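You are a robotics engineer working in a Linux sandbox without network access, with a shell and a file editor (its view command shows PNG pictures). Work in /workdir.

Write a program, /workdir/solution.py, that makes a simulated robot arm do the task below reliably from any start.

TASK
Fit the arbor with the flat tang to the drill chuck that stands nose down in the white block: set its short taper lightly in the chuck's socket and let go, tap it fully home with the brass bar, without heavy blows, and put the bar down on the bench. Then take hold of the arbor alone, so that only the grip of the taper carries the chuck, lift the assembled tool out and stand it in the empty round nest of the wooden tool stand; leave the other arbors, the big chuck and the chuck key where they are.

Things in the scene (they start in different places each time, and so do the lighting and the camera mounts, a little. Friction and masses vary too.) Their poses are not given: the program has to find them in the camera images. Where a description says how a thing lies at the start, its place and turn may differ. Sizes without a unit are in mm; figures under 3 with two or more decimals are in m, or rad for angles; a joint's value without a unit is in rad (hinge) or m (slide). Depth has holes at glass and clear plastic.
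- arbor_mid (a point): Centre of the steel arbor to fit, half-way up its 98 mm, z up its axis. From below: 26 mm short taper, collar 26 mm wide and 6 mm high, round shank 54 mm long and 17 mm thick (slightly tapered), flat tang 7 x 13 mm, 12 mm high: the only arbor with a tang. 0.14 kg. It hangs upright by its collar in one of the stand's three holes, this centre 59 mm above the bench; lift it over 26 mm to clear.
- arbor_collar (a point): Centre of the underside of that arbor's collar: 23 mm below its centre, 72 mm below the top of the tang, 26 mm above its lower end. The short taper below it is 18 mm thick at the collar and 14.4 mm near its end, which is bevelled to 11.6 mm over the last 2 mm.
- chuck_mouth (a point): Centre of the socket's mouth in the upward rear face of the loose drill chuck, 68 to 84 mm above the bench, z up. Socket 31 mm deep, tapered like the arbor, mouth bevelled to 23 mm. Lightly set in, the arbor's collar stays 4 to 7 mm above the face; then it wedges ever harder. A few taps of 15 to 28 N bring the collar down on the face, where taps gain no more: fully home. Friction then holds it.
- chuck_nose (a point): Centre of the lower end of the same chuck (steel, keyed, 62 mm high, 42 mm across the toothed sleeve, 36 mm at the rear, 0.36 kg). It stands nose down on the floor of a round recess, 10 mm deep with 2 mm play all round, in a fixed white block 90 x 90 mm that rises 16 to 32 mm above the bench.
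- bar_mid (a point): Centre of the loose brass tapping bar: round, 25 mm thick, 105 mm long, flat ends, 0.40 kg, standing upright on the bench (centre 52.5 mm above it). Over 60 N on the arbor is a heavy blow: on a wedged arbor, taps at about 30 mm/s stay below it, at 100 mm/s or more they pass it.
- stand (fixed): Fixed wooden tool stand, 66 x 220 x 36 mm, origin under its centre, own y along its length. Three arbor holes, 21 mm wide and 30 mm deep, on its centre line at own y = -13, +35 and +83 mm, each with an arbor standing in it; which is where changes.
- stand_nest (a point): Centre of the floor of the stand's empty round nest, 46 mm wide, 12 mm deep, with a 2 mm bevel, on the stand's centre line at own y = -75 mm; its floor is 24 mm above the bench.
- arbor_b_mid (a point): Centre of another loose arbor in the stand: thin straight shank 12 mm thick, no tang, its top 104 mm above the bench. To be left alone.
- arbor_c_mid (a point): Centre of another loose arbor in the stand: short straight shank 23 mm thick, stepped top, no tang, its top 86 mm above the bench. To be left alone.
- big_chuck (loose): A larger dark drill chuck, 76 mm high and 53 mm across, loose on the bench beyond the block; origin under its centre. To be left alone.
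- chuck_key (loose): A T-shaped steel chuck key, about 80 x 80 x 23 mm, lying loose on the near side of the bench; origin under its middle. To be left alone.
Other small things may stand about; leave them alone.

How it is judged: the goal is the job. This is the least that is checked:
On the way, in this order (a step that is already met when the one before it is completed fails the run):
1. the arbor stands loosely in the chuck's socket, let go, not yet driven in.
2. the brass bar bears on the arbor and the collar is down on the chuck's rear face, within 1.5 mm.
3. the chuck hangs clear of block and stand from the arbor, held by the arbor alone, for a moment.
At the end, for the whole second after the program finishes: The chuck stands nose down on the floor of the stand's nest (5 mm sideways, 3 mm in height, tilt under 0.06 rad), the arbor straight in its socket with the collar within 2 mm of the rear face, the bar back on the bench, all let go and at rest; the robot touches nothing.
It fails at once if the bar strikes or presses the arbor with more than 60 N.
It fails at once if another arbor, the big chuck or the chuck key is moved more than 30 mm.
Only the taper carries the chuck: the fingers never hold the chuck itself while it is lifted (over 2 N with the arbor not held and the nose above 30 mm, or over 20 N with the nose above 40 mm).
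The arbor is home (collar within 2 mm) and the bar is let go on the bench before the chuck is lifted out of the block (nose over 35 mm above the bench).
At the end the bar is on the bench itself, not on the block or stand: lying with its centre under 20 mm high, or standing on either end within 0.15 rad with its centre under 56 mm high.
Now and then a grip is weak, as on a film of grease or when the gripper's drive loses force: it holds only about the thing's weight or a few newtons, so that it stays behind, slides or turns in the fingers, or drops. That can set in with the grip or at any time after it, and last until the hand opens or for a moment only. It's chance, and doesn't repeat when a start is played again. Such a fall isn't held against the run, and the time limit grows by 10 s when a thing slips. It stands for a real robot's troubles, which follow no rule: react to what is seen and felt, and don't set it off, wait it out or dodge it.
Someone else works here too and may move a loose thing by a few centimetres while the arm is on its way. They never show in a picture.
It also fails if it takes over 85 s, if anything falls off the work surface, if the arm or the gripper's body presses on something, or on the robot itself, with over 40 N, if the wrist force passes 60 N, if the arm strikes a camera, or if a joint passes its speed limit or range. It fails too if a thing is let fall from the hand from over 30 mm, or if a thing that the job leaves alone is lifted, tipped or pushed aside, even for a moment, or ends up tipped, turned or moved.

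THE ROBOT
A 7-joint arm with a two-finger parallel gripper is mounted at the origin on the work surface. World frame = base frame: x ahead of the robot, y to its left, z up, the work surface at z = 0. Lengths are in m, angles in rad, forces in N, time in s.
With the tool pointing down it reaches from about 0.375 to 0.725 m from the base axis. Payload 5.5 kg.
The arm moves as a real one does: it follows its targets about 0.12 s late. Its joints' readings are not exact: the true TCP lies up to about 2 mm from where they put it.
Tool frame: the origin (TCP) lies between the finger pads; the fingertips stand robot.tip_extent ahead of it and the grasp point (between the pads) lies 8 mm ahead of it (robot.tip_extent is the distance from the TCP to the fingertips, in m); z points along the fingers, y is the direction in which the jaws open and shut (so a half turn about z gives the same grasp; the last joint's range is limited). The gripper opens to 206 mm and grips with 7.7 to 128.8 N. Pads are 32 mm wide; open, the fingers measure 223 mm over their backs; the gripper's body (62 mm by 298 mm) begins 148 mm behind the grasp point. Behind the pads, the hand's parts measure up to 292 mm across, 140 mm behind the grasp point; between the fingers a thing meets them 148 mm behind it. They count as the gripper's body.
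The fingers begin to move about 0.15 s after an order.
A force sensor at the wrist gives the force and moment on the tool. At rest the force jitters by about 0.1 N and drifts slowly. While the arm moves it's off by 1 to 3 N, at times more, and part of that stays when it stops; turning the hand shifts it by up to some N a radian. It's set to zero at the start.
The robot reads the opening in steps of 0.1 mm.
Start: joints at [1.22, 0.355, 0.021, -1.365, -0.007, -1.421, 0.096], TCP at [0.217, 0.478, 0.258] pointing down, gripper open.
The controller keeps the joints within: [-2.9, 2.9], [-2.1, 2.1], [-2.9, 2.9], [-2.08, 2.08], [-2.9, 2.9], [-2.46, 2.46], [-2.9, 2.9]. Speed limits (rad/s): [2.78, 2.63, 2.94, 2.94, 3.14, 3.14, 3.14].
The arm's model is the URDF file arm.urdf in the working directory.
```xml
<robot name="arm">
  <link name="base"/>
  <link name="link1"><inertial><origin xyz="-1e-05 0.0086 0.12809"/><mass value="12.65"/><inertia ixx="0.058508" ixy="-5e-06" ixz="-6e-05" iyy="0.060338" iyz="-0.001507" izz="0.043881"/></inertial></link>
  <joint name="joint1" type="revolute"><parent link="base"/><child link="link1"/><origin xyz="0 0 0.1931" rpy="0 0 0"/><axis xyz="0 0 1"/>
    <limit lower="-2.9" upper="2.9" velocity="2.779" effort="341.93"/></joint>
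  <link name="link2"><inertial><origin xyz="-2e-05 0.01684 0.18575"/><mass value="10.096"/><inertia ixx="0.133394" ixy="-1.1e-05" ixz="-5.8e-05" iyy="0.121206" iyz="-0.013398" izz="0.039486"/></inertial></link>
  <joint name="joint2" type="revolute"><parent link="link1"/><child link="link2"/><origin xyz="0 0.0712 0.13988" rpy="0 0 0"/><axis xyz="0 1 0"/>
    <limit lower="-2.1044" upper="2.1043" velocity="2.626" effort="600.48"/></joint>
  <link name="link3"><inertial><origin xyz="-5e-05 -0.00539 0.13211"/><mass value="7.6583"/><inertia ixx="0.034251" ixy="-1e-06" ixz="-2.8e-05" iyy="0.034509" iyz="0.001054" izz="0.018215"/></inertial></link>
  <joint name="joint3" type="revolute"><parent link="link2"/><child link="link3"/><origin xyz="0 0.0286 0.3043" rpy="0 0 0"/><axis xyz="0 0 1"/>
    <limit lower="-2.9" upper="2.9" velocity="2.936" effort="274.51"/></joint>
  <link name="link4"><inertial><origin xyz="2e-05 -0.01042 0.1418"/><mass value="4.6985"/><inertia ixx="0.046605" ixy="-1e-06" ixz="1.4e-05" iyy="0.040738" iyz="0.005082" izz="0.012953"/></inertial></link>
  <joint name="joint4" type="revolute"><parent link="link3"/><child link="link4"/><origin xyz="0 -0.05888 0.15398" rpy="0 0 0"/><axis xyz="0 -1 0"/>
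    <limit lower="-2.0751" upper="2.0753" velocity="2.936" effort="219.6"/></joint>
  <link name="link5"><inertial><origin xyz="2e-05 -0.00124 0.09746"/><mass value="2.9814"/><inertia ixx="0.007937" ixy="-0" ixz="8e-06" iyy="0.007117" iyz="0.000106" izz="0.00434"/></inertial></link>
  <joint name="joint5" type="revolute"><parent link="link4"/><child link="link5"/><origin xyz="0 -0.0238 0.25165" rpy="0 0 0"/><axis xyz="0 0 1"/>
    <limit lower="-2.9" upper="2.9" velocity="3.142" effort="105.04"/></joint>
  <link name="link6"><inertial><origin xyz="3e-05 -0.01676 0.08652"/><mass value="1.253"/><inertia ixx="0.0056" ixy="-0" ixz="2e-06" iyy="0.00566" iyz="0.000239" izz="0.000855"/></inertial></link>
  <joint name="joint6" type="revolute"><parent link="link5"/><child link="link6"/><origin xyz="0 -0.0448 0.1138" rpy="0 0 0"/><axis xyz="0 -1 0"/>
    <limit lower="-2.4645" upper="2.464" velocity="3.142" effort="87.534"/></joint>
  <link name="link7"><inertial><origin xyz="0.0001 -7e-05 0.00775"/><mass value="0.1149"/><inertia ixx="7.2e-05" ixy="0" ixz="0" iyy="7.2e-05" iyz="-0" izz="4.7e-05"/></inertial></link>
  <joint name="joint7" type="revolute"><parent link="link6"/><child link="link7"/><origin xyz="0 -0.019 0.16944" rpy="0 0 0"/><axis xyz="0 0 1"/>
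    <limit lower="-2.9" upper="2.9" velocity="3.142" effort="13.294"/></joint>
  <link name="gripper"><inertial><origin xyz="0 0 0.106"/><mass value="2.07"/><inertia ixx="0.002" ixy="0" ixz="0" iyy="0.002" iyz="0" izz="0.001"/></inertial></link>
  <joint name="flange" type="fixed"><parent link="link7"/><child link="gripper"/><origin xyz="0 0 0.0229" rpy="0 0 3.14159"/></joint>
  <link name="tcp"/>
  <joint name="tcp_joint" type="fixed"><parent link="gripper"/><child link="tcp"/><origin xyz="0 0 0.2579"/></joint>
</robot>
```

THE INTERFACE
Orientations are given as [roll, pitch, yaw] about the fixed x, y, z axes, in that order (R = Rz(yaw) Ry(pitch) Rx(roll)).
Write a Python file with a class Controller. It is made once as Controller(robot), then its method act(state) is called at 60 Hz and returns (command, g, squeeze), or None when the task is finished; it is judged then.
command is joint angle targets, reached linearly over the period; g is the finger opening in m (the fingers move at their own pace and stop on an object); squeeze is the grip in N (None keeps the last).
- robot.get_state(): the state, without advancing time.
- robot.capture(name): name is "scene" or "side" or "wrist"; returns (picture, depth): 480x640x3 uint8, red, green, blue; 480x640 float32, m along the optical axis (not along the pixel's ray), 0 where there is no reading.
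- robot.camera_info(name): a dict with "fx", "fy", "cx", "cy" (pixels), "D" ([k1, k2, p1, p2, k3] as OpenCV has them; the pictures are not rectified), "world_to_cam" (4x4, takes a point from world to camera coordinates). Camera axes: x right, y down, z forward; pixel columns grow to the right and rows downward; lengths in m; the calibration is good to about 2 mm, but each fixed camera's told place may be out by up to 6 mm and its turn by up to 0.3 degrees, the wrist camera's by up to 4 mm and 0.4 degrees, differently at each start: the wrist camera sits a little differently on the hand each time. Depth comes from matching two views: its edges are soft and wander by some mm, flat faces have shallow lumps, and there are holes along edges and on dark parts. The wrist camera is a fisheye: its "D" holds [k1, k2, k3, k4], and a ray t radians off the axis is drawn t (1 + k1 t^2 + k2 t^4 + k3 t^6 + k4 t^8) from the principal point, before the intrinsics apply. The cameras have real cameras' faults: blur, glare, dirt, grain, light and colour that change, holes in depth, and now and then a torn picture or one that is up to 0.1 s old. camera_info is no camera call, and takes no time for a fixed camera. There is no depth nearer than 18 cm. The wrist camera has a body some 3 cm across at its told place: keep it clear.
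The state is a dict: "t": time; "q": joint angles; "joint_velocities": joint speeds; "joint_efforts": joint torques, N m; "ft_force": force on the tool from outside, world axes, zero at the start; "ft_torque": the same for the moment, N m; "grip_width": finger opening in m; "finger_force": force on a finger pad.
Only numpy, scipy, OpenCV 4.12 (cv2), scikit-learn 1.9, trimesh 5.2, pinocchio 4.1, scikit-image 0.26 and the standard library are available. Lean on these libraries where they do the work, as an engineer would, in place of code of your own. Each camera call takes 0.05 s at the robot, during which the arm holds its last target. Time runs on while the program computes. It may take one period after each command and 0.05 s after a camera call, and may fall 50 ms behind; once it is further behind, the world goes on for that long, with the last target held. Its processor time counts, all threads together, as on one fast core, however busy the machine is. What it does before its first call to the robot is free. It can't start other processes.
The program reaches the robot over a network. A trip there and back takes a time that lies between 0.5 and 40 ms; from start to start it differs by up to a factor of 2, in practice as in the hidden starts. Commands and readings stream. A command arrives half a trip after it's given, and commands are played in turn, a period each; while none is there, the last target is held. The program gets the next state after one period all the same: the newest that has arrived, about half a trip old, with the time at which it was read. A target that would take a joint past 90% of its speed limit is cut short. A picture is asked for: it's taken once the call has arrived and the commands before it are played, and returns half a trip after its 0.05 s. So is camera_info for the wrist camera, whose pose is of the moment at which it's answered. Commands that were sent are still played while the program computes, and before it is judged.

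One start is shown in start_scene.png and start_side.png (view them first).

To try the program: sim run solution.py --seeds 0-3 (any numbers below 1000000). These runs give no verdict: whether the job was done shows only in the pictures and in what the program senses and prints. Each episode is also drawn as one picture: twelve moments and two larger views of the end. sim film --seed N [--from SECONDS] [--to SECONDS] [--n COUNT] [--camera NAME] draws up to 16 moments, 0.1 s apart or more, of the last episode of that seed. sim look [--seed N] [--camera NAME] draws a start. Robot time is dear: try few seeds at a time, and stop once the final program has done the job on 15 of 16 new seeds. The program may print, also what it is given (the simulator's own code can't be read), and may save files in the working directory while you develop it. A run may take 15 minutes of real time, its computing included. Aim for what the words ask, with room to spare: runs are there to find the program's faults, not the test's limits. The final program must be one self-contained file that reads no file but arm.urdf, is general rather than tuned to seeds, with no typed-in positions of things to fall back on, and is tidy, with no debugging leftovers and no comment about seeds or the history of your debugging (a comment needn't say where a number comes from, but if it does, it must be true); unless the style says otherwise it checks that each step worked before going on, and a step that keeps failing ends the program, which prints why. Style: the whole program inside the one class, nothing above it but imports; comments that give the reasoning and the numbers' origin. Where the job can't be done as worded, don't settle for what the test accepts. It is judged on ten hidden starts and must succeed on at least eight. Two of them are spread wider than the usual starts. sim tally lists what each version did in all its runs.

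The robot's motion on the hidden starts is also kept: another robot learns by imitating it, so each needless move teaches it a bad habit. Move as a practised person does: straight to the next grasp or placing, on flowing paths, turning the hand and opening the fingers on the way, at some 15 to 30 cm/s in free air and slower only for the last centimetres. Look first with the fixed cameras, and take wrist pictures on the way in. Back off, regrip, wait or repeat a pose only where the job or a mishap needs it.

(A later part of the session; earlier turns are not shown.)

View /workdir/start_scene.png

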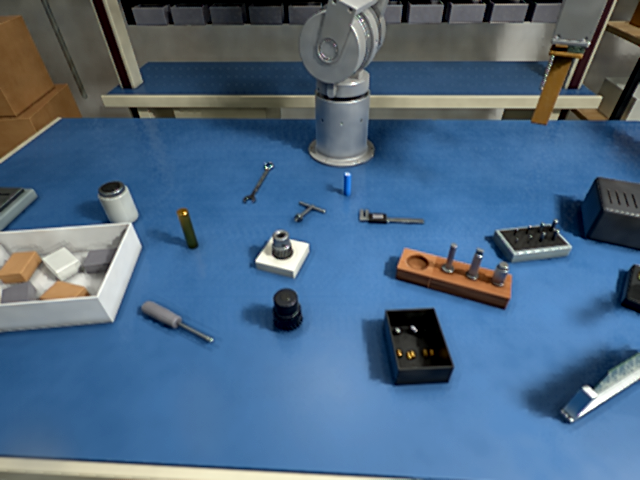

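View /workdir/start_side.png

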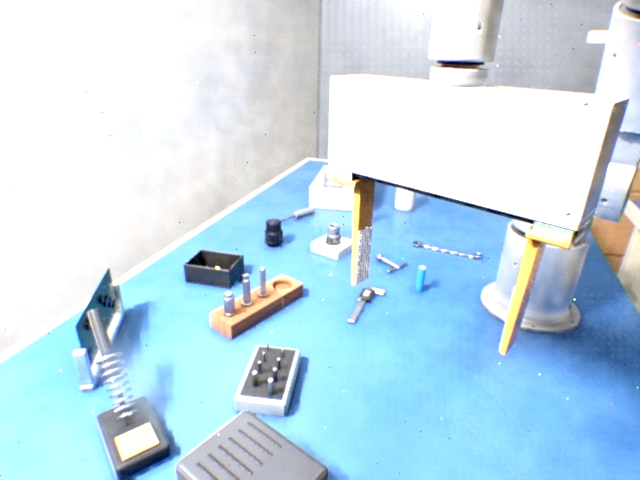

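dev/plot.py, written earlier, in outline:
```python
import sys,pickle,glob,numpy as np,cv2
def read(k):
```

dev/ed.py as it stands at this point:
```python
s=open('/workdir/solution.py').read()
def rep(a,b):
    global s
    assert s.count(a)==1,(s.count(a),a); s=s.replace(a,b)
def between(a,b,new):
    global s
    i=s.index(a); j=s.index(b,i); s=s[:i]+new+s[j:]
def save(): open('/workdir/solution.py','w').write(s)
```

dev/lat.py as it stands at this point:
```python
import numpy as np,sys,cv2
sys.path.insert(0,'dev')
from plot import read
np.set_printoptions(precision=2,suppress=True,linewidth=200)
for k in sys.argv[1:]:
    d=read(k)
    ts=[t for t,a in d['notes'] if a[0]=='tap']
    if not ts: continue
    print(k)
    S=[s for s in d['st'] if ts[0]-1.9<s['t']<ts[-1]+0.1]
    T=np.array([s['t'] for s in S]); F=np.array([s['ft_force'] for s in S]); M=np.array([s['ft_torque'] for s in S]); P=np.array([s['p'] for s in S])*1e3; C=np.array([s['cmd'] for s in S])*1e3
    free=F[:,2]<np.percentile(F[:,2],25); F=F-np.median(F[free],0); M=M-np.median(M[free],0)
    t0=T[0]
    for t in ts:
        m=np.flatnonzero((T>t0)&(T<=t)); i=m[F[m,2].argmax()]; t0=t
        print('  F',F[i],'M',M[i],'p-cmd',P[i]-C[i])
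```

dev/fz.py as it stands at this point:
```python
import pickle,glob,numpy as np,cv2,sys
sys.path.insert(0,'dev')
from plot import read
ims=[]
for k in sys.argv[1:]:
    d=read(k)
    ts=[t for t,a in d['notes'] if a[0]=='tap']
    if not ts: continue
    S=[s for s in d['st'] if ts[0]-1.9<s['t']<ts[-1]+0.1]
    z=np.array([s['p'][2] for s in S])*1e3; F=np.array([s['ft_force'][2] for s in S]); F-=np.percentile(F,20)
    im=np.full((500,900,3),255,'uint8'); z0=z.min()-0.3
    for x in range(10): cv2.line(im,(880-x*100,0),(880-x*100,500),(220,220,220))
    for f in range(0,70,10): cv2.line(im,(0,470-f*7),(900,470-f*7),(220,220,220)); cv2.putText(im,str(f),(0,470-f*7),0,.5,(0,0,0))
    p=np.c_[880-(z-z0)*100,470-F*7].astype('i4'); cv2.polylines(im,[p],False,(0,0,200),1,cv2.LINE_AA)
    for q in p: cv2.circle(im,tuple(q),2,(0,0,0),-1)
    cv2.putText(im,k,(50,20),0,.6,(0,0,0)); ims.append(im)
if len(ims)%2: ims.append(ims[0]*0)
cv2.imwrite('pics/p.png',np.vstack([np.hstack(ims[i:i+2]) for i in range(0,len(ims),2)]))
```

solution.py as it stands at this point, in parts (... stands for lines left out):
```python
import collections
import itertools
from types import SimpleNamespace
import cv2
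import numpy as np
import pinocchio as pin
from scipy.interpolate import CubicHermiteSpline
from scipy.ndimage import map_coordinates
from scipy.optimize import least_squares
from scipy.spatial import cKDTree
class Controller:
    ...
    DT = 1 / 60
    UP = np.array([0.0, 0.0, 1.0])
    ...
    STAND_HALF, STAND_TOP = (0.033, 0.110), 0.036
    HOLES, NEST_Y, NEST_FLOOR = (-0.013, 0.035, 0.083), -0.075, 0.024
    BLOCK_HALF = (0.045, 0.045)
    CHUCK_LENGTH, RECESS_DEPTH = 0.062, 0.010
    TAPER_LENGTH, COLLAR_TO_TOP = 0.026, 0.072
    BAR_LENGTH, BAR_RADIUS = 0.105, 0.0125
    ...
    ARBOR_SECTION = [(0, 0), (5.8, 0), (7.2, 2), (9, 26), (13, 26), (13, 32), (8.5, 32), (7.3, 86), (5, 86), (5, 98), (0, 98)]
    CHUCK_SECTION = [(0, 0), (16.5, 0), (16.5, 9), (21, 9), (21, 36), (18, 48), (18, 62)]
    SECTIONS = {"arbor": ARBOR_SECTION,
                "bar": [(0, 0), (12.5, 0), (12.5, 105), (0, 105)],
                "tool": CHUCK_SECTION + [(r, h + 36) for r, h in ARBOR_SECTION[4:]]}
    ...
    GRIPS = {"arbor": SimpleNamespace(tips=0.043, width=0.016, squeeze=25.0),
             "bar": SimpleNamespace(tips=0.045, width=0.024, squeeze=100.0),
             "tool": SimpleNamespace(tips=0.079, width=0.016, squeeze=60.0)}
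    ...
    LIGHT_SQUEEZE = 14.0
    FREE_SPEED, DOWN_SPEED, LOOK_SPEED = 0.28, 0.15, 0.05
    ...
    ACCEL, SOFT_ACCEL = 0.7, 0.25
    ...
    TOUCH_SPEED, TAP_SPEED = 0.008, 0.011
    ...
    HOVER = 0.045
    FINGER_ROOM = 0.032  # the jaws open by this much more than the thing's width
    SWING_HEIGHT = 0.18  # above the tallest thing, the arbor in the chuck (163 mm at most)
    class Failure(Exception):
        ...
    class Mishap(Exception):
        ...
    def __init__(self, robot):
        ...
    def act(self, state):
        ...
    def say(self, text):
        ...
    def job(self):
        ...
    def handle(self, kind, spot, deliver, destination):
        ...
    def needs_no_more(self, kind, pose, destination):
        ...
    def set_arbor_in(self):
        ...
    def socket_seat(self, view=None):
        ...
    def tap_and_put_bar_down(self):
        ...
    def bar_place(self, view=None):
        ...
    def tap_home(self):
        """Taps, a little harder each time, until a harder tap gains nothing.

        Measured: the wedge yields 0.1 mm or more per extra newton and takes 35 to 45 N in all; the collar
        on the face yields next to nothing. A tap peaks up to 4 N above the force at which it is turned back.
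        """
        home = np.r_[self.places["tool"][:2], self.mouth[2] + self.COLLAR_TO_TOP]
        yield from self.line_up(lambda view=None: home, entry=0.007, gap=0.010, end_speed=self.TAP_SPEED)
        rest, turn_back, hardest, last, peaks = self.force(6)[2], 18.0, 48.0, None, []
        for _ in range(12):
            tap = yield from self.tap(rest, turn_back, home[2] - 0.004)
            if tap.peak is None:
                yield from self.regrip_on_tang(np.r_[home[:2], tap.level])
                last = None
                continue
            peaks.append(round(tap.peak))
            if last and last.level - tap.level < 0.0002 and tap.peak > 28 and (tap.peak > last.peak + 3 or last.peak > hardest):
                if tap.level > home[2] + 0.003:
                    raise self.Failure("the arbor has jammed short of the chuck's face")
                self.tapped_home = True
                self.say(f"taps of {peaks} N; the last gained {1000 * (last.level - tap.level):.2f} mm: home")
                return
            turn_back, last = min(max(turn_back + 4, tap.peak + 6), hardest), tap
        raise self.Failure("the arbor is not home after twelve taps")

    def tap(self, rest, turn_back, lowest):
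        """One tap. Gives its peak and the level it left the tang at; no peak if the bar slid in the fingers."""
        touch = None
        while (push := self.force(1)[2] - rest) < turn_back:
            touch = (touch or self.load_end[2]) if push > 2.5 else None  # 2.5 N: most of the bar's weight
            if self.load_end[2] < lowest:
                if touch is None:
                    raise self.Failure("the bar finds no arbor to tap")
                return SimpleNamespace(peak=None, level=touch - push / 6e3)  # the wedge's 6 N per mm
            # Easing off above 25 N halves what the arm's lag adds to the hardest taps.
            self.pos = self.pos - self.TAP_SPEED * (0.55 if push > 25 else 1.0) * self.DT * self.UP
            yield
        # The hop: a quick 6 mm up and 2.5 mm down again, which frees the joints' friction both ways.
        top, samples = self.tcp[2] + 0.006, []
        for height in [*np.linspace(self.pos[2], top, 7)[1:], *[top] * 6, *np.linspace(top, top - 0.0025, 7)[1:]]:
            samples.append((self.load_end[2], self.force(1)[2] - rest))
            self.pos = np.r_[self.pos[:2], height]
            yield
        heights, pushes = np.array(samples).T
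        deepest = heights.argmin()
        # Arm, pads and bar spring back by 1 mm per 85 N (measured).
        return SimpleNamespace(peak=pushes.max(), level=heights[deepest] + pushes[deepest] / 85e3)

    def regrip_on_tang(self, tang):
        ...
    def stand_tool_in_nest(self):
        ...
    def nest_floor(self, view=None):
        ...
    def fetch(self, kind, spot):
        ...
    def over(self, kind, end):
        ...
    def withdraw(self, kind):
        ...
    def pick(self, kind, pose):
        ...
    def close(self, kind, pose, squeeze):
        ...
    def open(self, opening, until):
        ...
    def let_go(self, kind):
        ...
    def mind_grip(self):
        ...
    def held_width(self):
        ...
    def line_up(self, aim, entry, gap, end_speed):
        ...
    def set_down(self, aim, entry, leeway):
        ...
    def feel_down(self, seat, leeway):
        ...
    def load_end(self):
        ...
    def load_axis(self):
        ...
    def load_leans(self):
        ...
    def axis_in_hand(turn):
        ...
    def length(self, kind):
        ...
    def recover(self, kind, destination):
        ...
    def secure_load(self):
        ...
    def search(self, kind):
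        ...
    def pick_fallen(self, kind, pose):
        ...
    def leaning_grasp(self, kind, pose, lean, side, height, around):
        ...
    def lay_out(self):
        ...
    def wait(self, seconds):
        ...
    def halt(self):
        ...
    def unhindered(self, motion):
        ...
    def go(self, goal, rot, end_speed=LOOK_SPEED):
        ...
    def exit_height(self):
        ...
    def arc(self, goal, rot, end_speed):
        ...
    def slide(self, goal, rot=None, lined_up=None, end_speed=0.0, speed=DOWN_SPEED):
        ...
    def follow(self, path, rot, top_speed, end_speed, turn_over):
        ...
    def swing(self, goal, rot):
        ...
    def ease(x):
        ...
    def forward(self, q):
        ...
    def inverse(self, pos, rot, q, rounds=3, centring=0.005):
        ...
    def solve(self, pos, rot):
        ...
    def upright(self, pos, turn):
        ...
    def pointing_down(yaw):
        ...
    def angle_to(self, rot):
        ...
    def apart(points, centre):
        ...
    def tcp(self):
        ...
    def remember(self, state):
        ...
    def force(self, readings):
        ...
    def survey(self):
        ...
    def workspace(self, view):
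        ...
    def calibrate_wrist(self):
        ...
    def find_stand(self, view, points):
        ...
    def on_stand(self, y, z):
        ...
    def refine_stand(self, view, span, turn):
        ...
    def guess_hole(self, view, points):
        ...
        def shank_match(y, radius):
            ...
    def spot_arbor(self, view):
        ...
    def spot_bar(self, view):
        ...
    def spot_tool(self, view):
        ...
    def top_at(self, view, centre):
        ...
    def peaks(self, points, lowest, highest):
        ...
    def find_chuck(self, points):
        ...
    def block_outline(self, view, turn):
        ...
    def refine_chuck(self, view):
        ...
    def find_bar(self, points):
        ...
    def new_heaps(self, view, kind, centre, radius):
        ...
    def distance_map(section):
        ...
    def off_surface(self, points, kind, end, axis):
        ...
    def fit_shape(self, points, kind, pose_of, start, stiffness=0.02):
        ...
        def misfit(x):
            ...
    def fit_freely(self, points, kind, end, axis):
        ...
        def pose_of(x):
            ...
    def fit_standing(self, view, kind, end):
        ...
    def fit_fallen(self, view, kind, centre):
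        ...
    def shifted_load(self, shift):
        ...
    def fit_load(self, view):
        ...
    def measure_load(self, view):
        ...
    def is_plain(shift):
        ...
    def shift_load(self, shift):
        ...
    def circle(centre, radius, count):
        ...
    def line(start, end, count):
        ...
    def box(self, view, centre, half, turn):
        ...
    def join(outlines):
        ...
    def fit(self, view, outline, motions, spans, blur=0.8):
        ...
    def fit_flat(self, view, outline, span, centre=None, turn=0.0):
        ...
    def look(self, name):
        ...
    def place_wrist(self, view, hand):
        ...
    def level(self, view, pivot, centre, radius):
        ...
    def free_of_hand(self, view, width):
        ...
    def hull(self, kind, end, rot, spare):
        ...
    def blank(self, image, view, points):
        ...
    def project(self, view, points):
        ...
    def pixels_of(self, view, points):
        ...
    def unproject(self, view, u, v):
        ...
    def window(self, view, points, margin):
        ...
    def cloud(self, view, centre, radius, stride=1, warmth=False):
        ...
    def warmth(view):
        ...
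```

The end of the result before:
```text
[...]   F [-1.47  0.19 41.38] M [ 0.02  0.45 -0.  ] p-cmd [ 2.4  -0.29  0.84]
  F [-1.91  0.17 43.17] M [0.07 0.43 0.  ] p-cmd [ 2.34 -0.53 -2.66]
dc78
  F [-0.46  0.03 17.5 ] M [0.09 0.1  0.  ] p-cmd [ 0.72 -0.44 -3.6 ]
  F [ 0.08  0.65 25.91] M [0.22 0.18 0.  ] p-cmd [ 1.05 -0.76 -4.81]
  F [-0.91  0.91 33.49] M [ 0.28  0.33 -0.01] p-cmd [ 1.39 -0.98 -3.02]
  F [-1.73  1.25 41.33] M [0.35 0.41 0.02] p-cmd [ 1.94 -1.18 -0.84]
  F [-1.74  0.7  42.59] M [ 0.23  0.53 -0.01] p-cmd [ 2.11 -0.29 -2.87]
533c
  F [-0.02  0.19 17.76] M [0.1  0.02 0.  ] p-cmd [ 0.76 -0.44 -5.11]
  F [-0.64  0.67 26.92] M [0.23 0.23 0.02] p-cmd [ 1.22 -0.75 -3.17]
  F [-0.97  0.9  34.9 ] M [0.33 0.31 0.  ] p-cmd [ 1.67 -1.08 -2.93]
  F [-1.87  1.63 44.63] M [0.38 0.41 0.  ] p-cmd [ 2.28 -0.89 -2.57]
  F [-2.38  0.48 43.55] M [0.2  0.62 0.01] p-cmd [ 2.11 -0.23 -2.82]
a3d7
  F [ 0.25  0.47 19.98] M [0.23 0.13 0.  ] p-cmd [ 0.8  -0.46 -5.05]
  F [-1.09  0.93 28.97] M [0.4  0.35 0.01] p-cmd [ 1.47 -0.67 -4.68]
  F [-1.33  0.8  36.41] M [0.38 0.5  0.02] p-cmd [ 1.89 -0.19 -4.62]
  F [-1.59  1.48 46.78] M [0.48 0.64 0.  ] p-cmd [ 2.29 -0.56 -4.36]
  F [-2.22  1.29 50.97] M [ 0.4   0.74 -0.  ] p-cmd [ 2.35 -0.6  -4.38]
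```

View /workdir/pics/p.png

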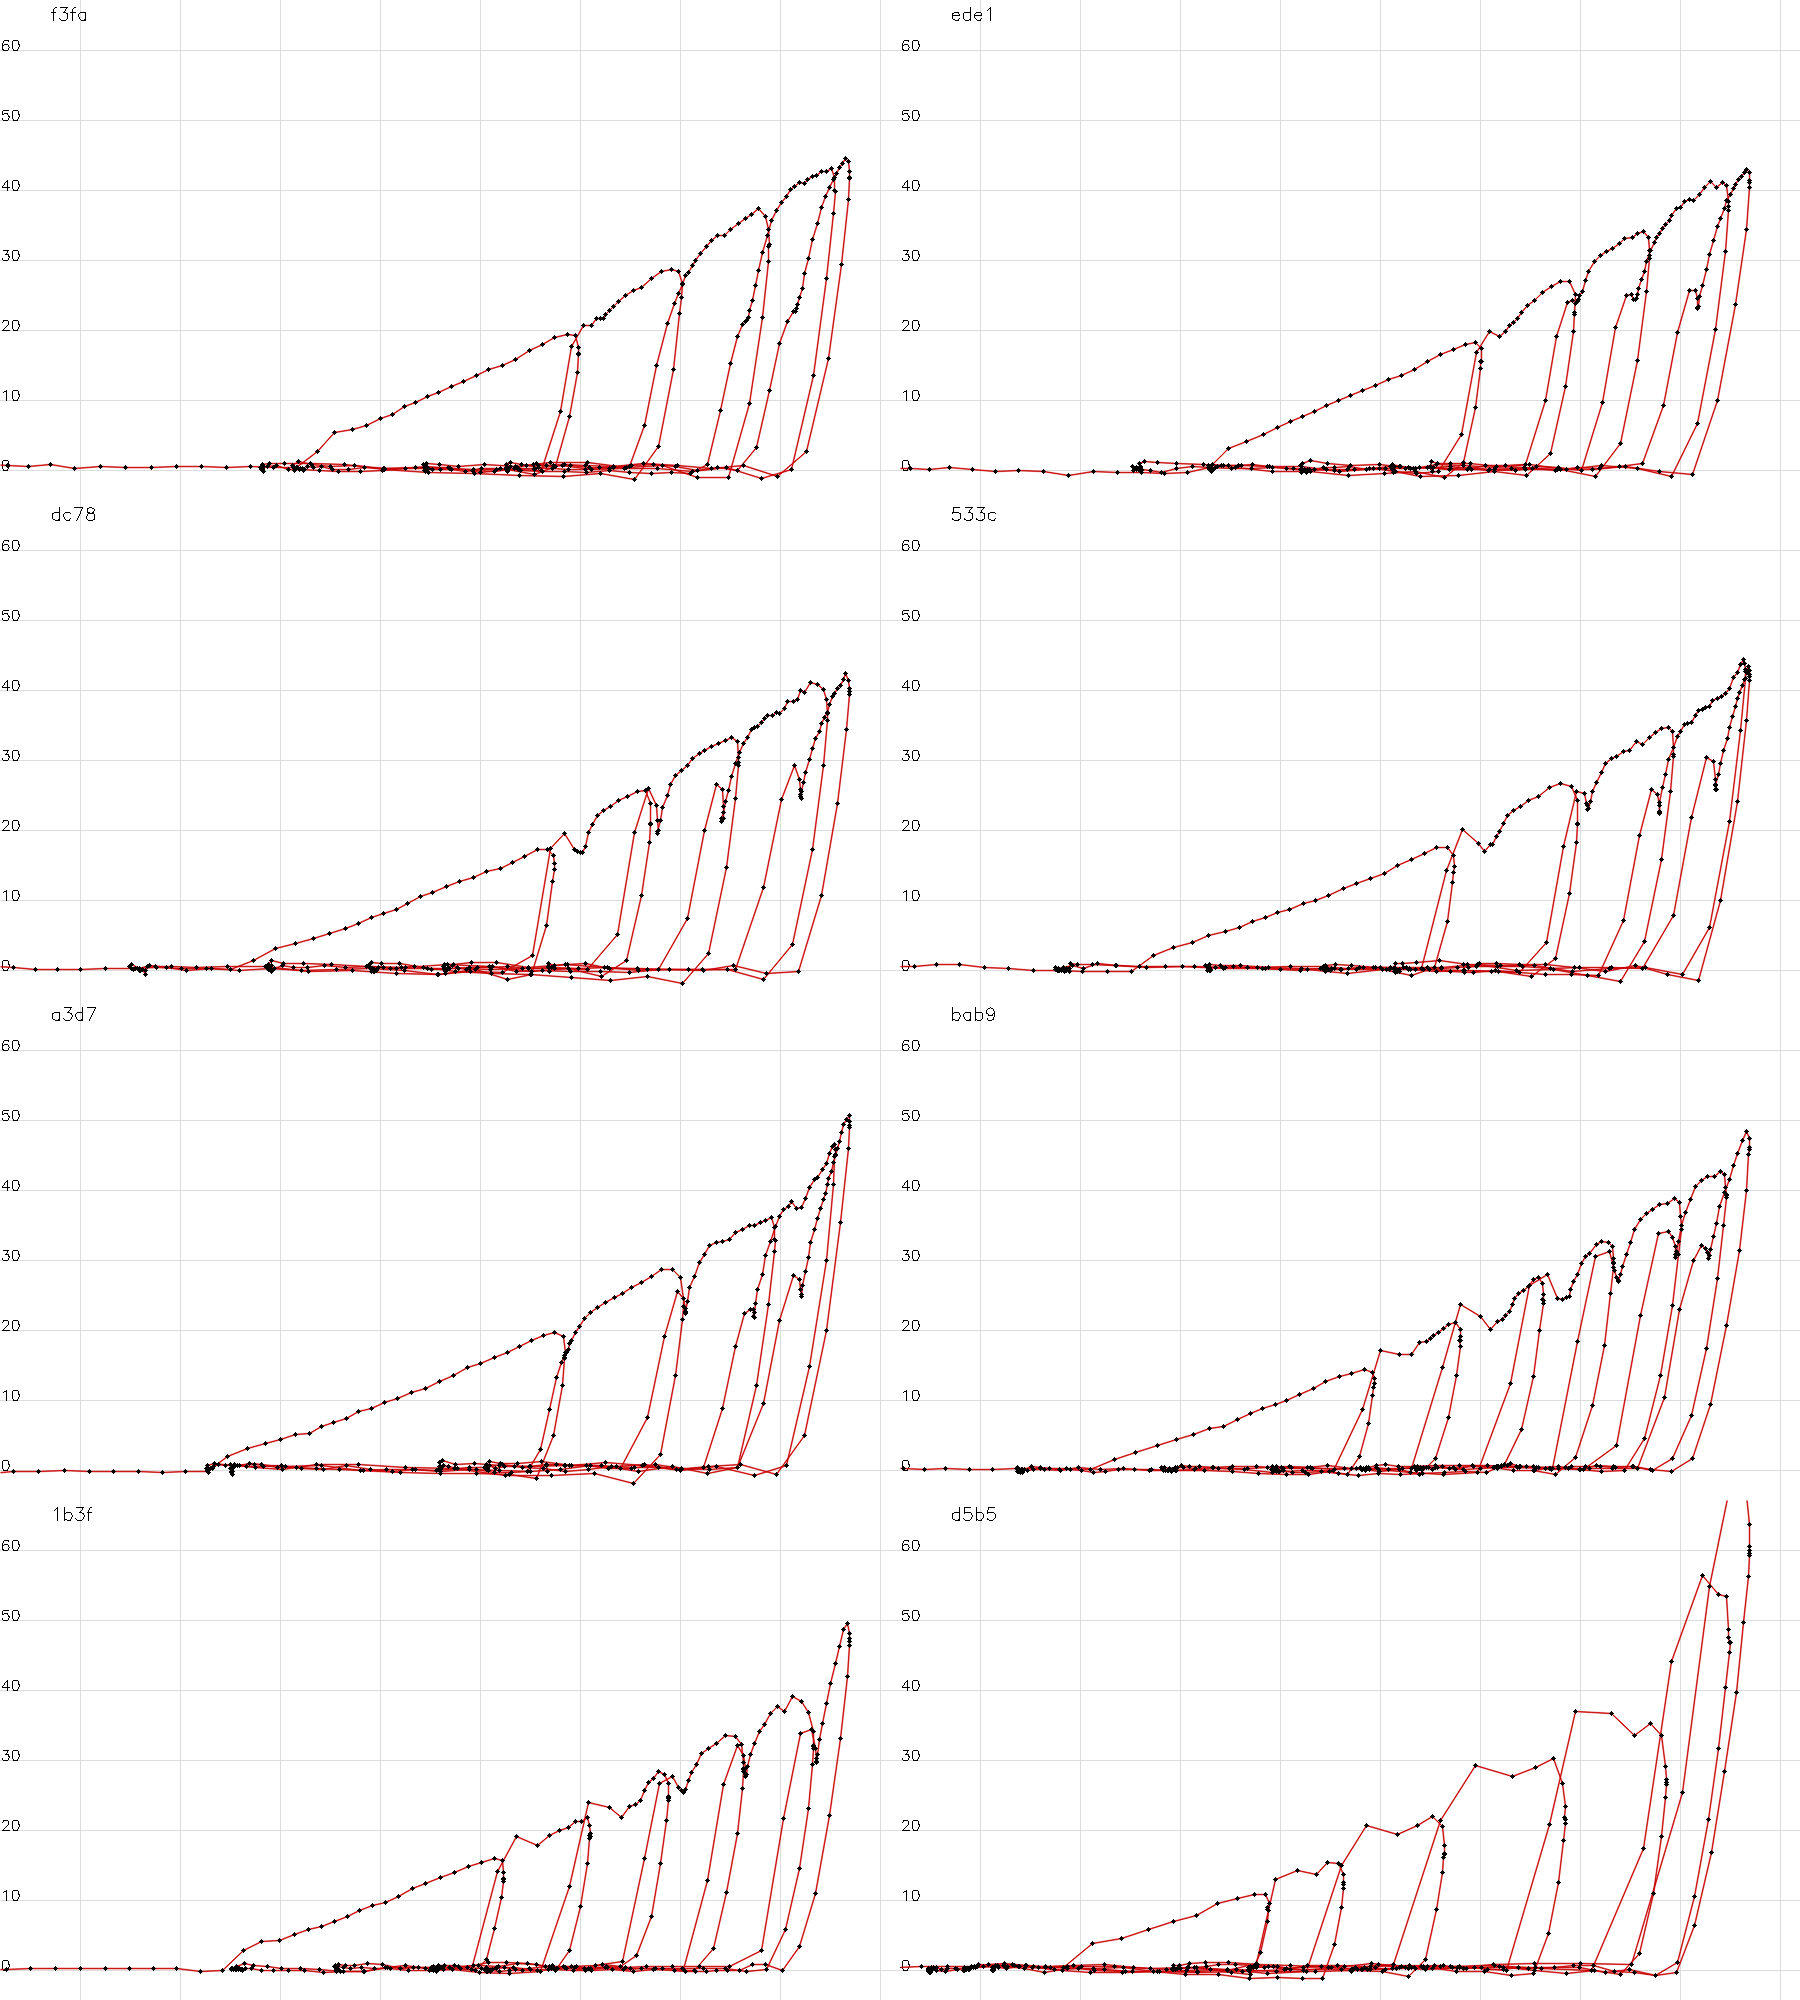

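```bash
cd /workdir && cat > dev/lat2.py <<'E'
import numpy as np,sys,cv2
sys.path.insert(0,'dev')
from plot import read
np.set_printoptions(precision=3,suppress=True,linewidth=200)
ims=[]
for k in sys.argv[1:]:
    d=read(k)
    ts=[t for t,a in d['notes'] if a[0]=='tap']
    if not ts: continue
    S=[s for s in d['st'] if ts[0]-1.3<s['t']<ts[-1]+0.1]
    T=np.array([s['t'] for s in S]); F=np.array([s['ft_force'] for s in S]); P=np.array([s['p'] for s in S])*1e3; C=np.array([s['cmd'] for s in S])*1e3
    free=F[:,2]<np.percentile(F[:,2],25); F=F-np.median(F[free],0)
    r=np.r_[C[0,:2],0]; R=np.linalg.norm(r); r/=R; tg=np.cross([0,0,1],r)
    m=F[:,2]>10
    A=np.c_[F[m,2],np.ones(m.sum())]
    print(k,round(R),C[0],'radial',np.linalg.lstsq(A,(P-C[0])[m]@r,rcond=None)[0],'tang',np.linalg.lstsq(A,(P-C[0])[m]@tg,rcond=None)[0])
    im=np.full((400,1800,3),255,'uint8'); x=(T-T[0])*330
    for y in range(-1,7): cv2.line(im,(0,330-y*50),(1800,330-y*50),(220,220,220))
    for v,col in (((P-C[0])@r*50,(0,0,200)),((C-C[0])@r*50,(200,0,200)),((P-C[0])@tg*50,(0,160,0)),(F[:,2]*5,(0,0,0)),(-F@r*50,(200,100,0)),((P[:,2]-P[:,2].min())*25,(0,160,200)),((C[:,2]-P[:,2].min())*25,(160,160,0))):
        cv2.polylines(im,[np.c_[x,330-v].astype('i4')],False,col,1,cv2.LINE_AA)
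    cv2.putText(im,k+' red radial mm, green tangential, black Fz/10, blue -Fr, orange z/2, teal cmd z/2',(5,15),0,.5,(0,0,0)); ims.append(im)
cv2.imwrite('pics/p.png',np.vstack(ims[:4]))
E
python3 dev/lat2.py cb7f 72c2 d5b5 39de 7ff7 f3fa ede1 dc78 533c a3d7 bab9 1b3f
```

View /workdir/pics/p.png

```text
cb7f 572 [ 560.249 -115.709  223.93 ] radial [ 0.07  -0.591] tang [ 0.002 -0.232]
72c2 593 [ 577.586 -134.866  224.907] radial [ 0.055 -0.349] tang [ 0.004 -0.119]
d5b5 518 [ 499.412 -137.376  245.387] radial [0.023 0.199] tang [ 0.002 -0.01 ]
39de 511 [ 494.952 -125.607  222.477] radial [ 0.079 -0.779] tang [-0.004  0.106]
7ff7 537 [532.081 -75.378 225.069] radial [ 0.062 -0.384] tang [ 0.003 -0.28 ]
f3fa 506 [499.126 -84.581 226.564] radial [ 0.075 -0.714] tang [-0.004  0.158]
ede1 548 [ 537.364 -106.347  230.232] radial [ 0.064 -0.394] tang [ 0.009 -0.303]
dc78 587 [ 569.615 -142.992  230.242] radial [ 0.058 -0.45 ] tang [-0.001 -0.219]
533c 565 [ 549.21  -133.062  231.289] radial [ 0.059 -0.372] tang [ 0.003 -0.252]
a3d7 588 [ 572.143 -136.777  225.101] radial [ 0.053 -0.254] tang [ 0.003 -0.09 ]
bab9 587 [ 570.495 -137.977  235.596] radial [ 0.054 -0.201] tang [0.021 0.69 ]
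1b3f 547 [542.455 -70.553 224.313] radial [0.045 0.007] tang [ 0.024 -0.55 ]
```

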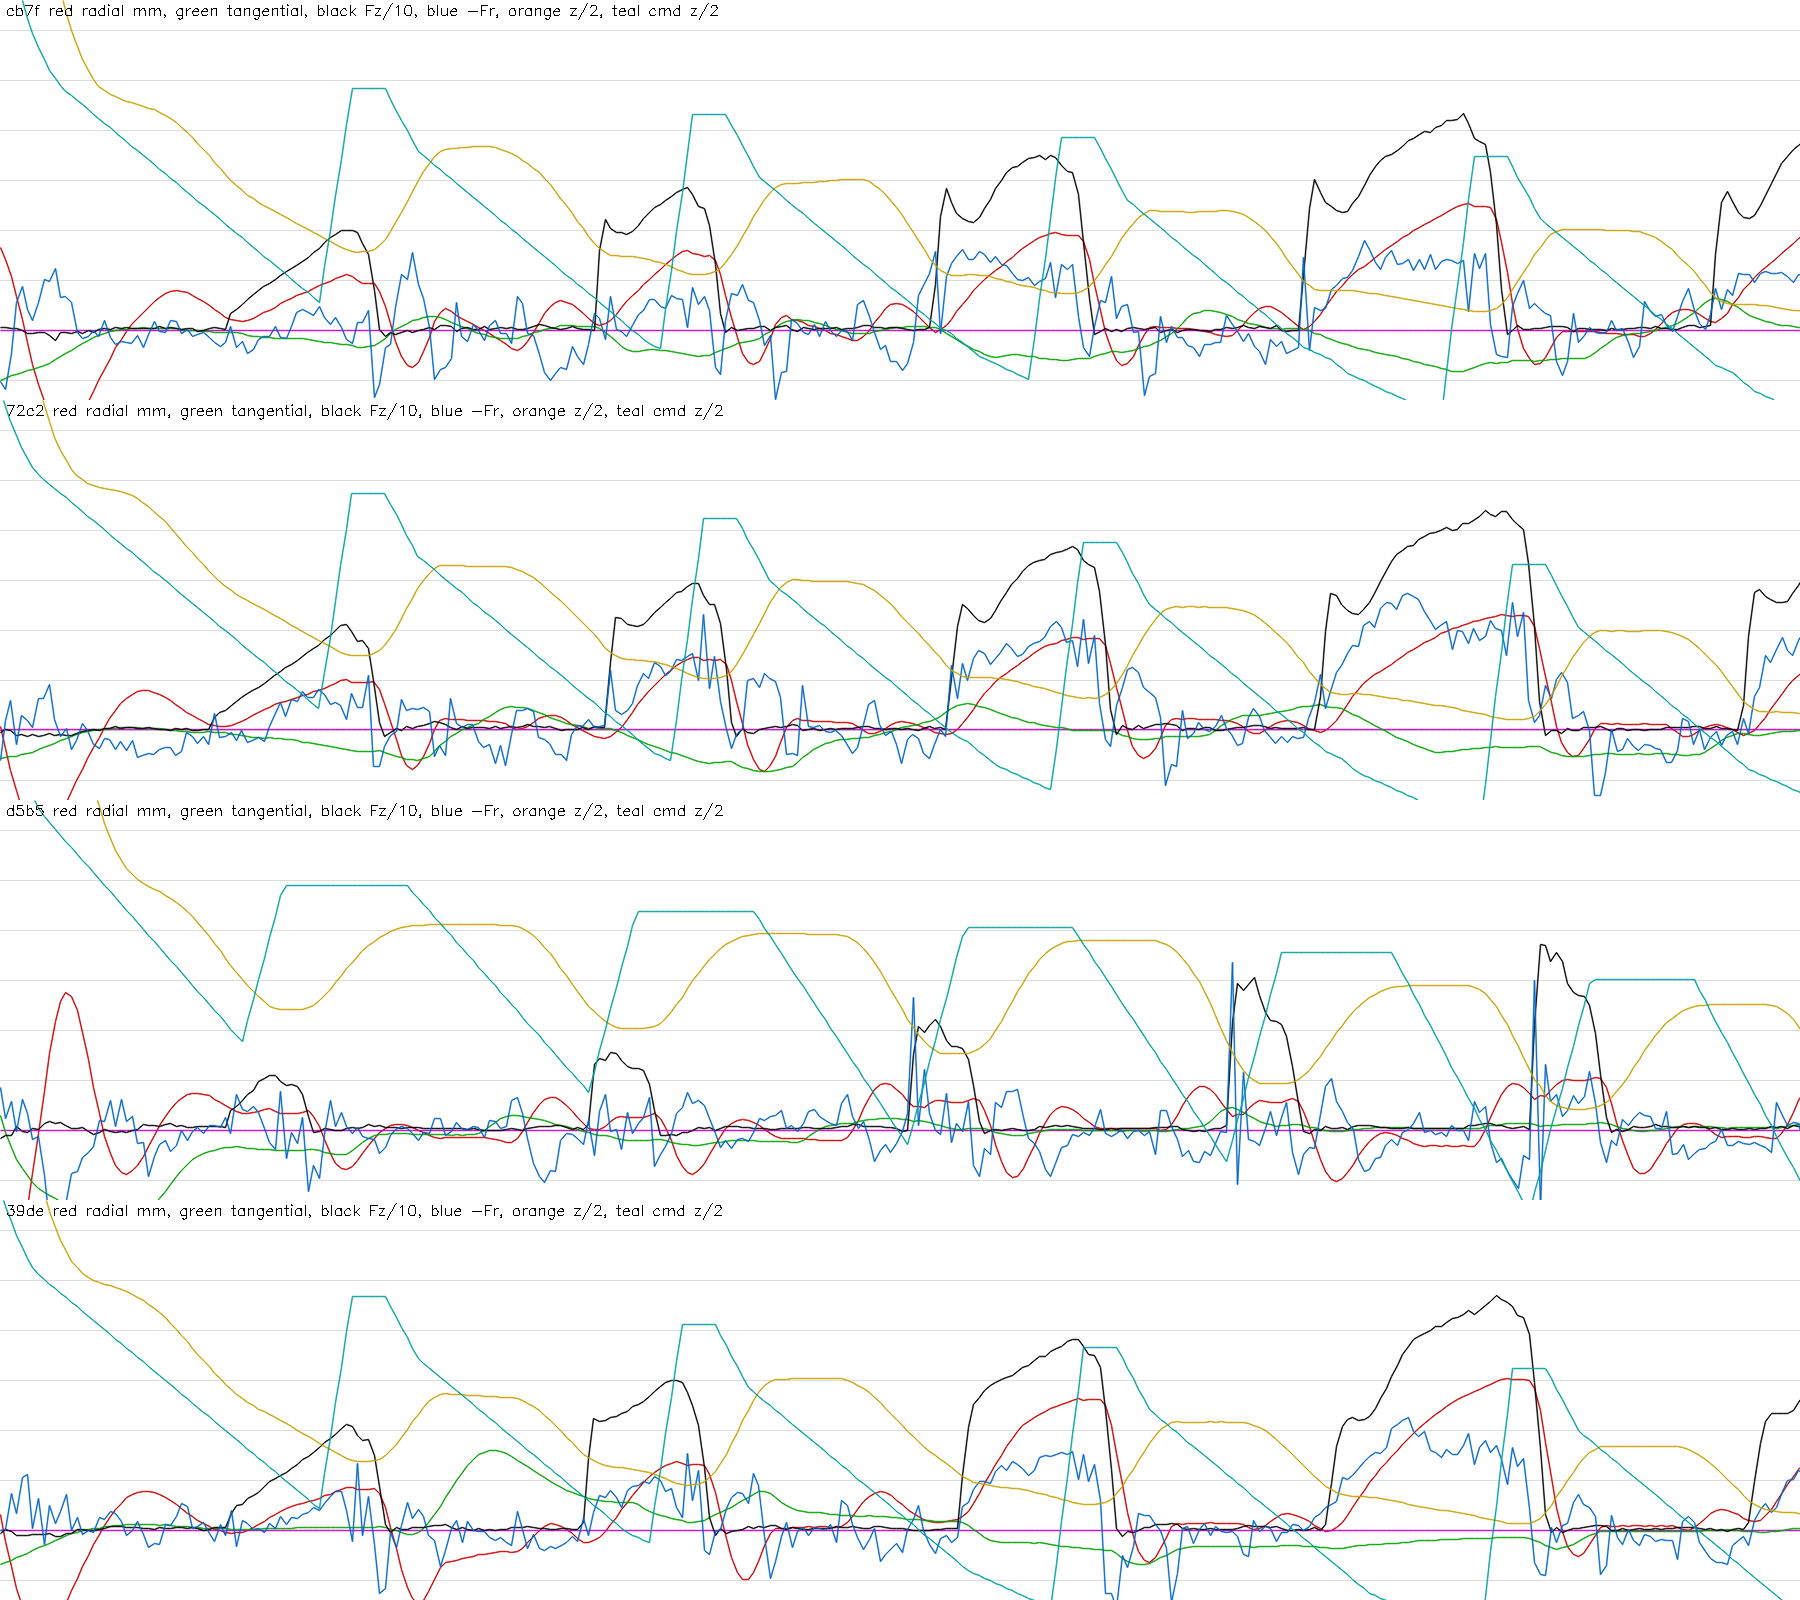

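```bash
cd /workdir && python3 - <<'E'
import sys; sys.path.insert(0,'dev')
from ed import *
between('        touch = None\n        while (push','        heights, pushes','''        touch, line = None, self.pos[:2]
        while (push := self.force(1)[2] - rest) < turn_back:
            touch = (touch or self.load_end[2]) if push > 2.5 else None  # 2.5 N: most of the bar's weight
            if self.load_end[2] < lowest:
                if touch is None:
                    raise self.Failure("the bar finds no arbor to tap")
                return SimpleNamespace(peak=None, level=touch - push / 6e3)  # the wedge's 6 N per mm
            # Easing off above 25 N halves what the arm's lag adds to the hardest taps.
            height = self.pos[2] - self.TAP_SPEED * (0.55 if push > 25 else 1.0) * self.DT
            # Pushed from below, the arm gives outwards by 0.06 mm per N (measured), which would cock the arbor.
            self.pos = np.r_[line * (1 - 6e-5 * max(push, 0.0) / np.linalg.norm(line)), height]
            yield
        # The hop: a quick 6 mm up and 2.5 mm down again, which frees the joints' friction both ways.
        top, samples = np.r_[line, self.tcp[2] + 0.006], []
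        for pos in [*np.linspace(self.pos, top, 7)[1:], *[top] * 6, *np.linspace(top, top - 0.0025 * self.UP, 7)[1:]]:
            samples.append((self.load_end[2], self.force(1)[2] - rest))
            self.pos = pos
            yield
''')
save()
E
mk(){ (cat solution.py dev/wrap.py; echo "FAULTS=$2"; cat dev/inj.py) > dev/$1.py; }
mk fa "[('bar',lambda s:s.tapped_home and s.apart(s.tcp,s.mouth)>0.12,0.2)]"
mk fb "[('tool',lambda s:s.apart(s.tcp,s.places['tool'])>0.10,0.2)]"
sim run dev/fa.py --seeds 13; sim run dev/fb.py --seeds 16
```

```text
seed 13: ran (39.73 s, 0.44 s of it while the program computed)
  peaks (forces smoothed over 0.04 s; joint_speed as a share of its limit): {'wrist_N': 58.01, 'joint_speed': 0.27}; upsets: ['bar was moved 32 mm at 7.5 s']
  printed:
    log 868f
       felt True 1.2mm F[ 0.  -1.   1.7]
      8.7 s  the arbor stands in the socket, its collar 7.2 mm above the face
       tap 18->21N 3.81;   tap 27->31N 2.65; 18.5 s  the bar slides in the fingers
     18.6 s  the bar has moved 3 mm and turned -0.00 rad in the fingers
       tap 37->44N -0.22;   tap 48->62N -1.06;   tap 48->69N -1.12; 22.6 s  taps of [21, 31, 44, 62, 69] N; the last gained 0.06 mm: home
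    INJECT bar 0.2 at 23.8 [ 0.4686 -0.1945  0.2246]
     24.2 s  the bar slips
     24.6 s  the bar has left the fingers
     28.2 s  found the bar at [ 0.368 -0.286  0.012], axis [-0.74 -0.67  0.  ]
     28.3 s  the bar is back on the bench
     30.1 s  the tang's height puts the collar -0.1 mm above the face
       felt False 5.4mm F[-0.4  1.7 20.1]
     37.1 s  the tool has moved 6 mm and turned -0.00 rad in the fingers
     38.4 s  done: the tool stands in the nest, 2.0 mm off centre
seed 13 drawn, picture: /workdir/pics/film_25_13.png
1 run
seed 16: stopped at 20.06 s: the force at the wrist passed 60 N (20.06 s, 0.17 s of it while the program computed)
  peaks (forces smoothed over 0.04 s; joint_speed as a share of its limit): {'wrist_N': 60.1, 'joint_speed': 0.26}; upsets: ['bar was moved 20 mm at 6.3 s']
  printed:
    log 7393
       felt True 0.5mm F[ 0.1 -2.1  1.5]
      9.1 s  the arbor stands in the socket, its collar 6.5 mm above the face
       tap 18->23N 2.71;   tap 29->35N 1.38;   tap 41->46N 0.58;   tap 48->64N -0.13;
seed 16 drawn, picture: /workdir/pics/film_26_16.png
1 run
```

```bash
cd /workdir && python3 dev/fz.py 868f 7393 && cp pics/p.png pics/t.png && sed -i 's/ts\[0\]-1.3<s\[.t.\]<ts\[-1\]+0.1/ts[0]-0.9<s["t"]<ts[-1]+0.1/; s/\*330$/*280/' dev/lat2.py && python3 dev/lat2.py 868f 7393; python3 dev/lat.py 868f 7393
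```

View /workdir/pics/p.png

View /workdir/pics/t.png

```text
868f 572 [ 560.165 -115.587  214.567] radial [ 0.005 -0.171] tang [ 0.007 -0.379]
7393 510 [ 494.834 -124.929  216.344] radial [ 0.037 -0.276] tang [-0.007  0.203]
868f
  F [ 0.26  0.32 20.18] M [ 0.06 -0.    0.01] p-cmd [ 0.56 -0.43 -3.5 ]
  F [ 0.52  0.48 30.35] M [ 0.16 -0.1  -0.  ] p-cmd [ 0.41 -0.64 -5.16]
  F [-0.97  0.02 19.12] M [ 0.19  0.24 -0.02] p-cmd [ 1.39 -0.64  2.61]
  F [ 0.61  0.93 42.72] M [ 0.2  -0.16 -0.01] p-cmd [ 1.02 -0.95 -5.09]
  F [-1.35  0.78 61.  ] M [ 0.23  0.11 -0.01] p-cmd [ 1.21 -0.37 -6.73]
  F [-1.48  2.23 68.05] M [0.62 0.37 0.01] p-cmd [ 1.83 -0.19 -4.8 ]
7393
  F [ 0.5   0.21 22.2 ] M [-0.01 -0.1   0.01] p-cmd [ 0.08 -0.03 -6.71]
  F [ 0.3  -0.48 34.37] M [-0.   -0.07 -0.01] p-cmd [ 0.49  0.13 -6.9 ]
  F [ 0.01 -0.03 45.03] M [ 0.03  0.08 -0.01] p-cmd [ 1.69 -0.82 -4.93]
  F [-0.8   0.37 62.96] M [ 0.04  0.2  -0.02] p-cmd [ 1.49 -0.56 -6.67]
```

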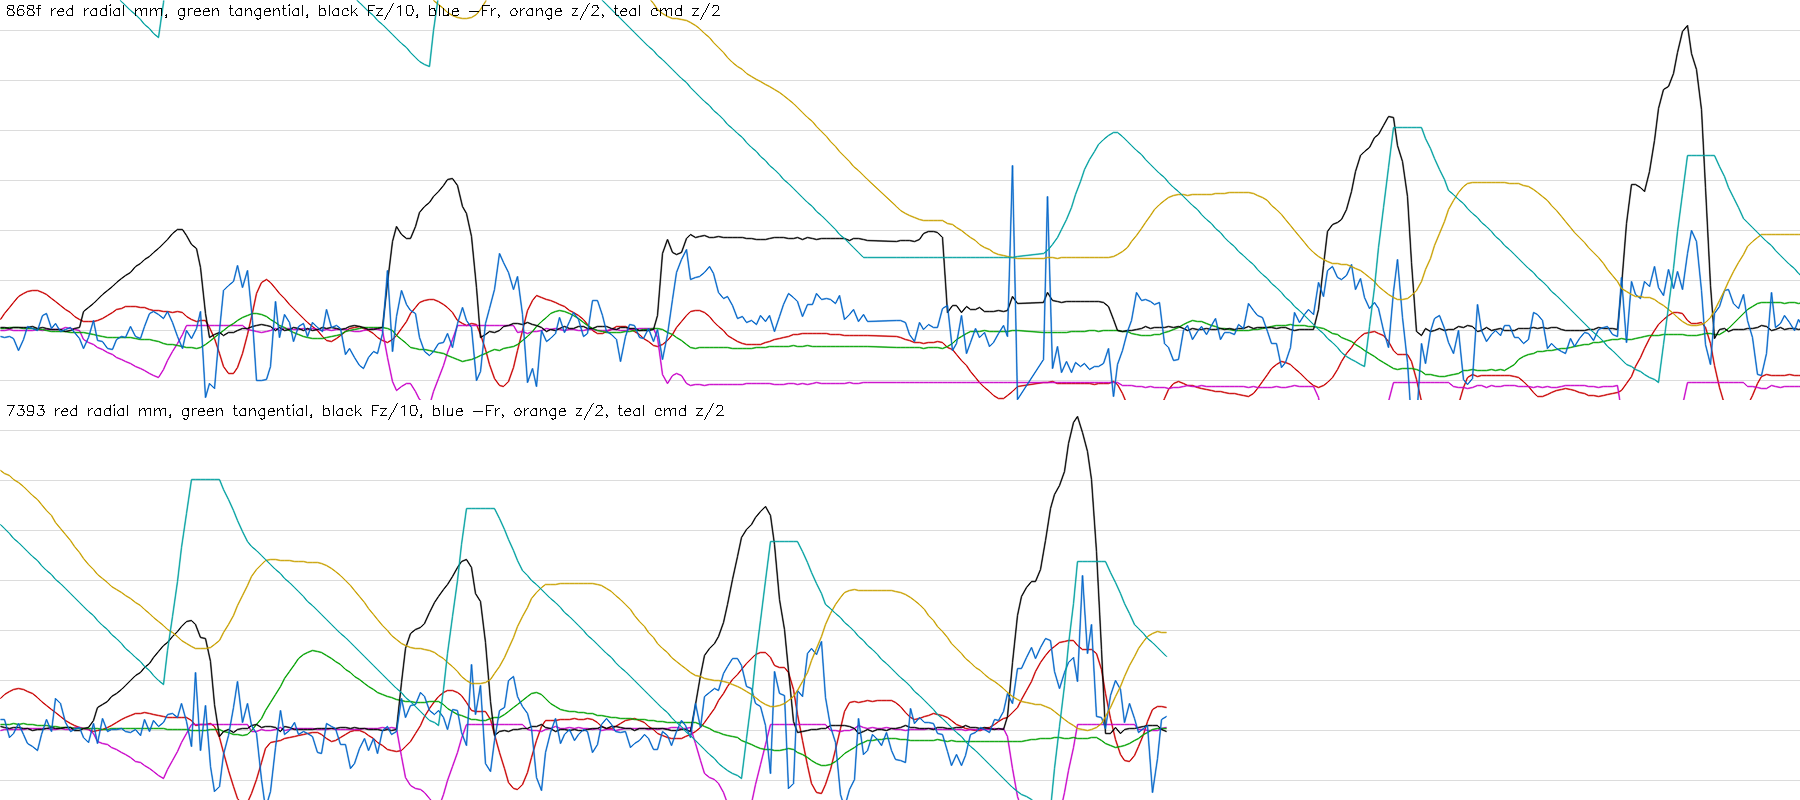

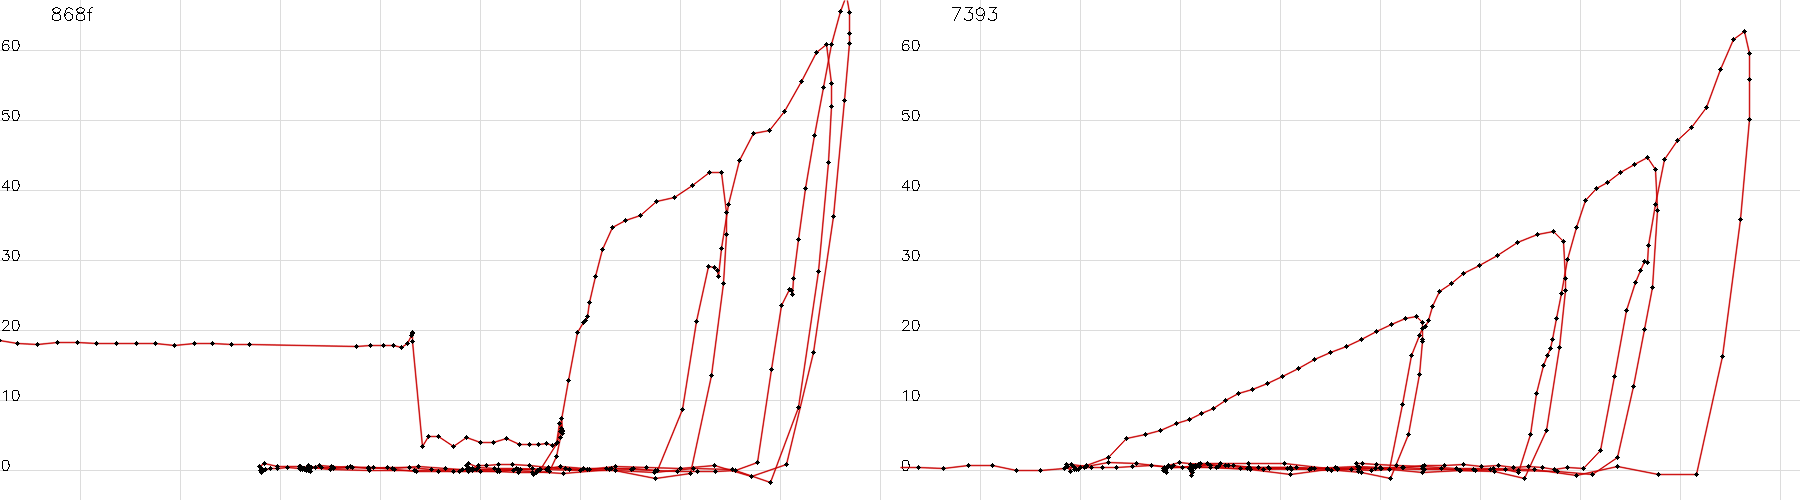

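```bash
cd /workdir && python3 - <<'E'
import sys; sys.path.insert(0,'dev')
from ed import *
rep("touch, line = None, self.pos[:2]","touch, line, lean = None, self.pos[:2], 0.0")
between("            # Easing off above 25 N","            yield\n        # The hop",'''            # The harder the tap, the slower its end, so that the arm's lag adds little to it.
            step = np.interp(push, (18, 25, 38, 48), (self.TAP_SPEED, 0.005, 0.005, 0.002)) * self.DT
            # Pushed from below, the arm gives outwards by 0.06 mm per N (measured), which would cock the arbor.
            # Leaning against that presses too, so it is done no faster than the descent.
            lean = np.clip(6e-5 * push, lean, lean + 0.7 * step)
            self.pos = np.r_[line * (1 - lean / np.linalg.norm(line)), self.pos[2] - step]
''')
rep('''                return SimpleNamespace(peak=None, level=touch''','''                self.pos = np.r_[line, self.pos[2]]
                return SimpleNamespace(peak=None, level=touch''')
rep("18.0, 48.0, None, []","18.0, 50.0, None, []")
save()
E
mk(){ (cat solution.py dev/wrap.py; echo "FAULTS=$2"; cat dev/inj.py) > dev/$1.py; }
mk fb "[('tool',lambda s:s.apart(s.tcp,s.places['tool'])>0.10,0.2)]"
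sim run dev/fb.py --seeds 16
```

```text
seed 16: ran (70.06 s, 0.84 s of it while the program computed)
  peaks (forces smoothed over 0.04 s; joint_speed as a share of its limit): {'wrist_N': 48.44, 'joint_speed': 0.51}; upsets: ['bar was moved 20 mm at 9.2 s']
  printed:
    log 8297
      4.8 s  the arbor slips
      5.1 s  the arbor has left the fingers
       felt True 0.4mm F[ 0.3 -2.1  1.6]
     12.1 s  the arbor stands in the socket, its collar 6.4 mm above the face
       tap 18->23N 2.73;   tap 29->33N 1.67;   tap 39->43N 0.92;   tap 49->52N 0.31;   tap 50->56N 0.26; 23.5 s  taps of [23, 33, 43, 52, 56] N; the last gained 0.05 mm: home
       felt True 0.4mm F[ 0.1  0.2 -2.6]
     27.1 s  the bar is back on the bench
     28.9 s  the tang's height puts the collar 1.1 mm above the face
    INJECT tool 0.2 at 31.6 [ 0.5298 -0.0308  0.2015]
     32.0 s  the tool slips
     32.4 s  the tool has left the fingers
     35.7 s  found the tool at [0.612 0.029 0.023], axis [ 0.48  0.87 -0.11]
       felt True -1.6mm F[-1.   1.4 -3.8]
     46.5 s  the tool is laid out for a better grip
     53.0 s  found the tool at [ 0.494 -0.057  0.023], axis [-0.07  0.99 -0.11]
     65.1 s  the tool has moved 4 mm and turned -0.26 rad in the fingers
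       felt False 1.6mm F[-0.8  1.2  0.4]
     68.7 s  done: the tool stands in the nest, 0.2 mm off centre
seed 16 drawn, picture: /workdir/pics/film_27_16.png
1 run
```

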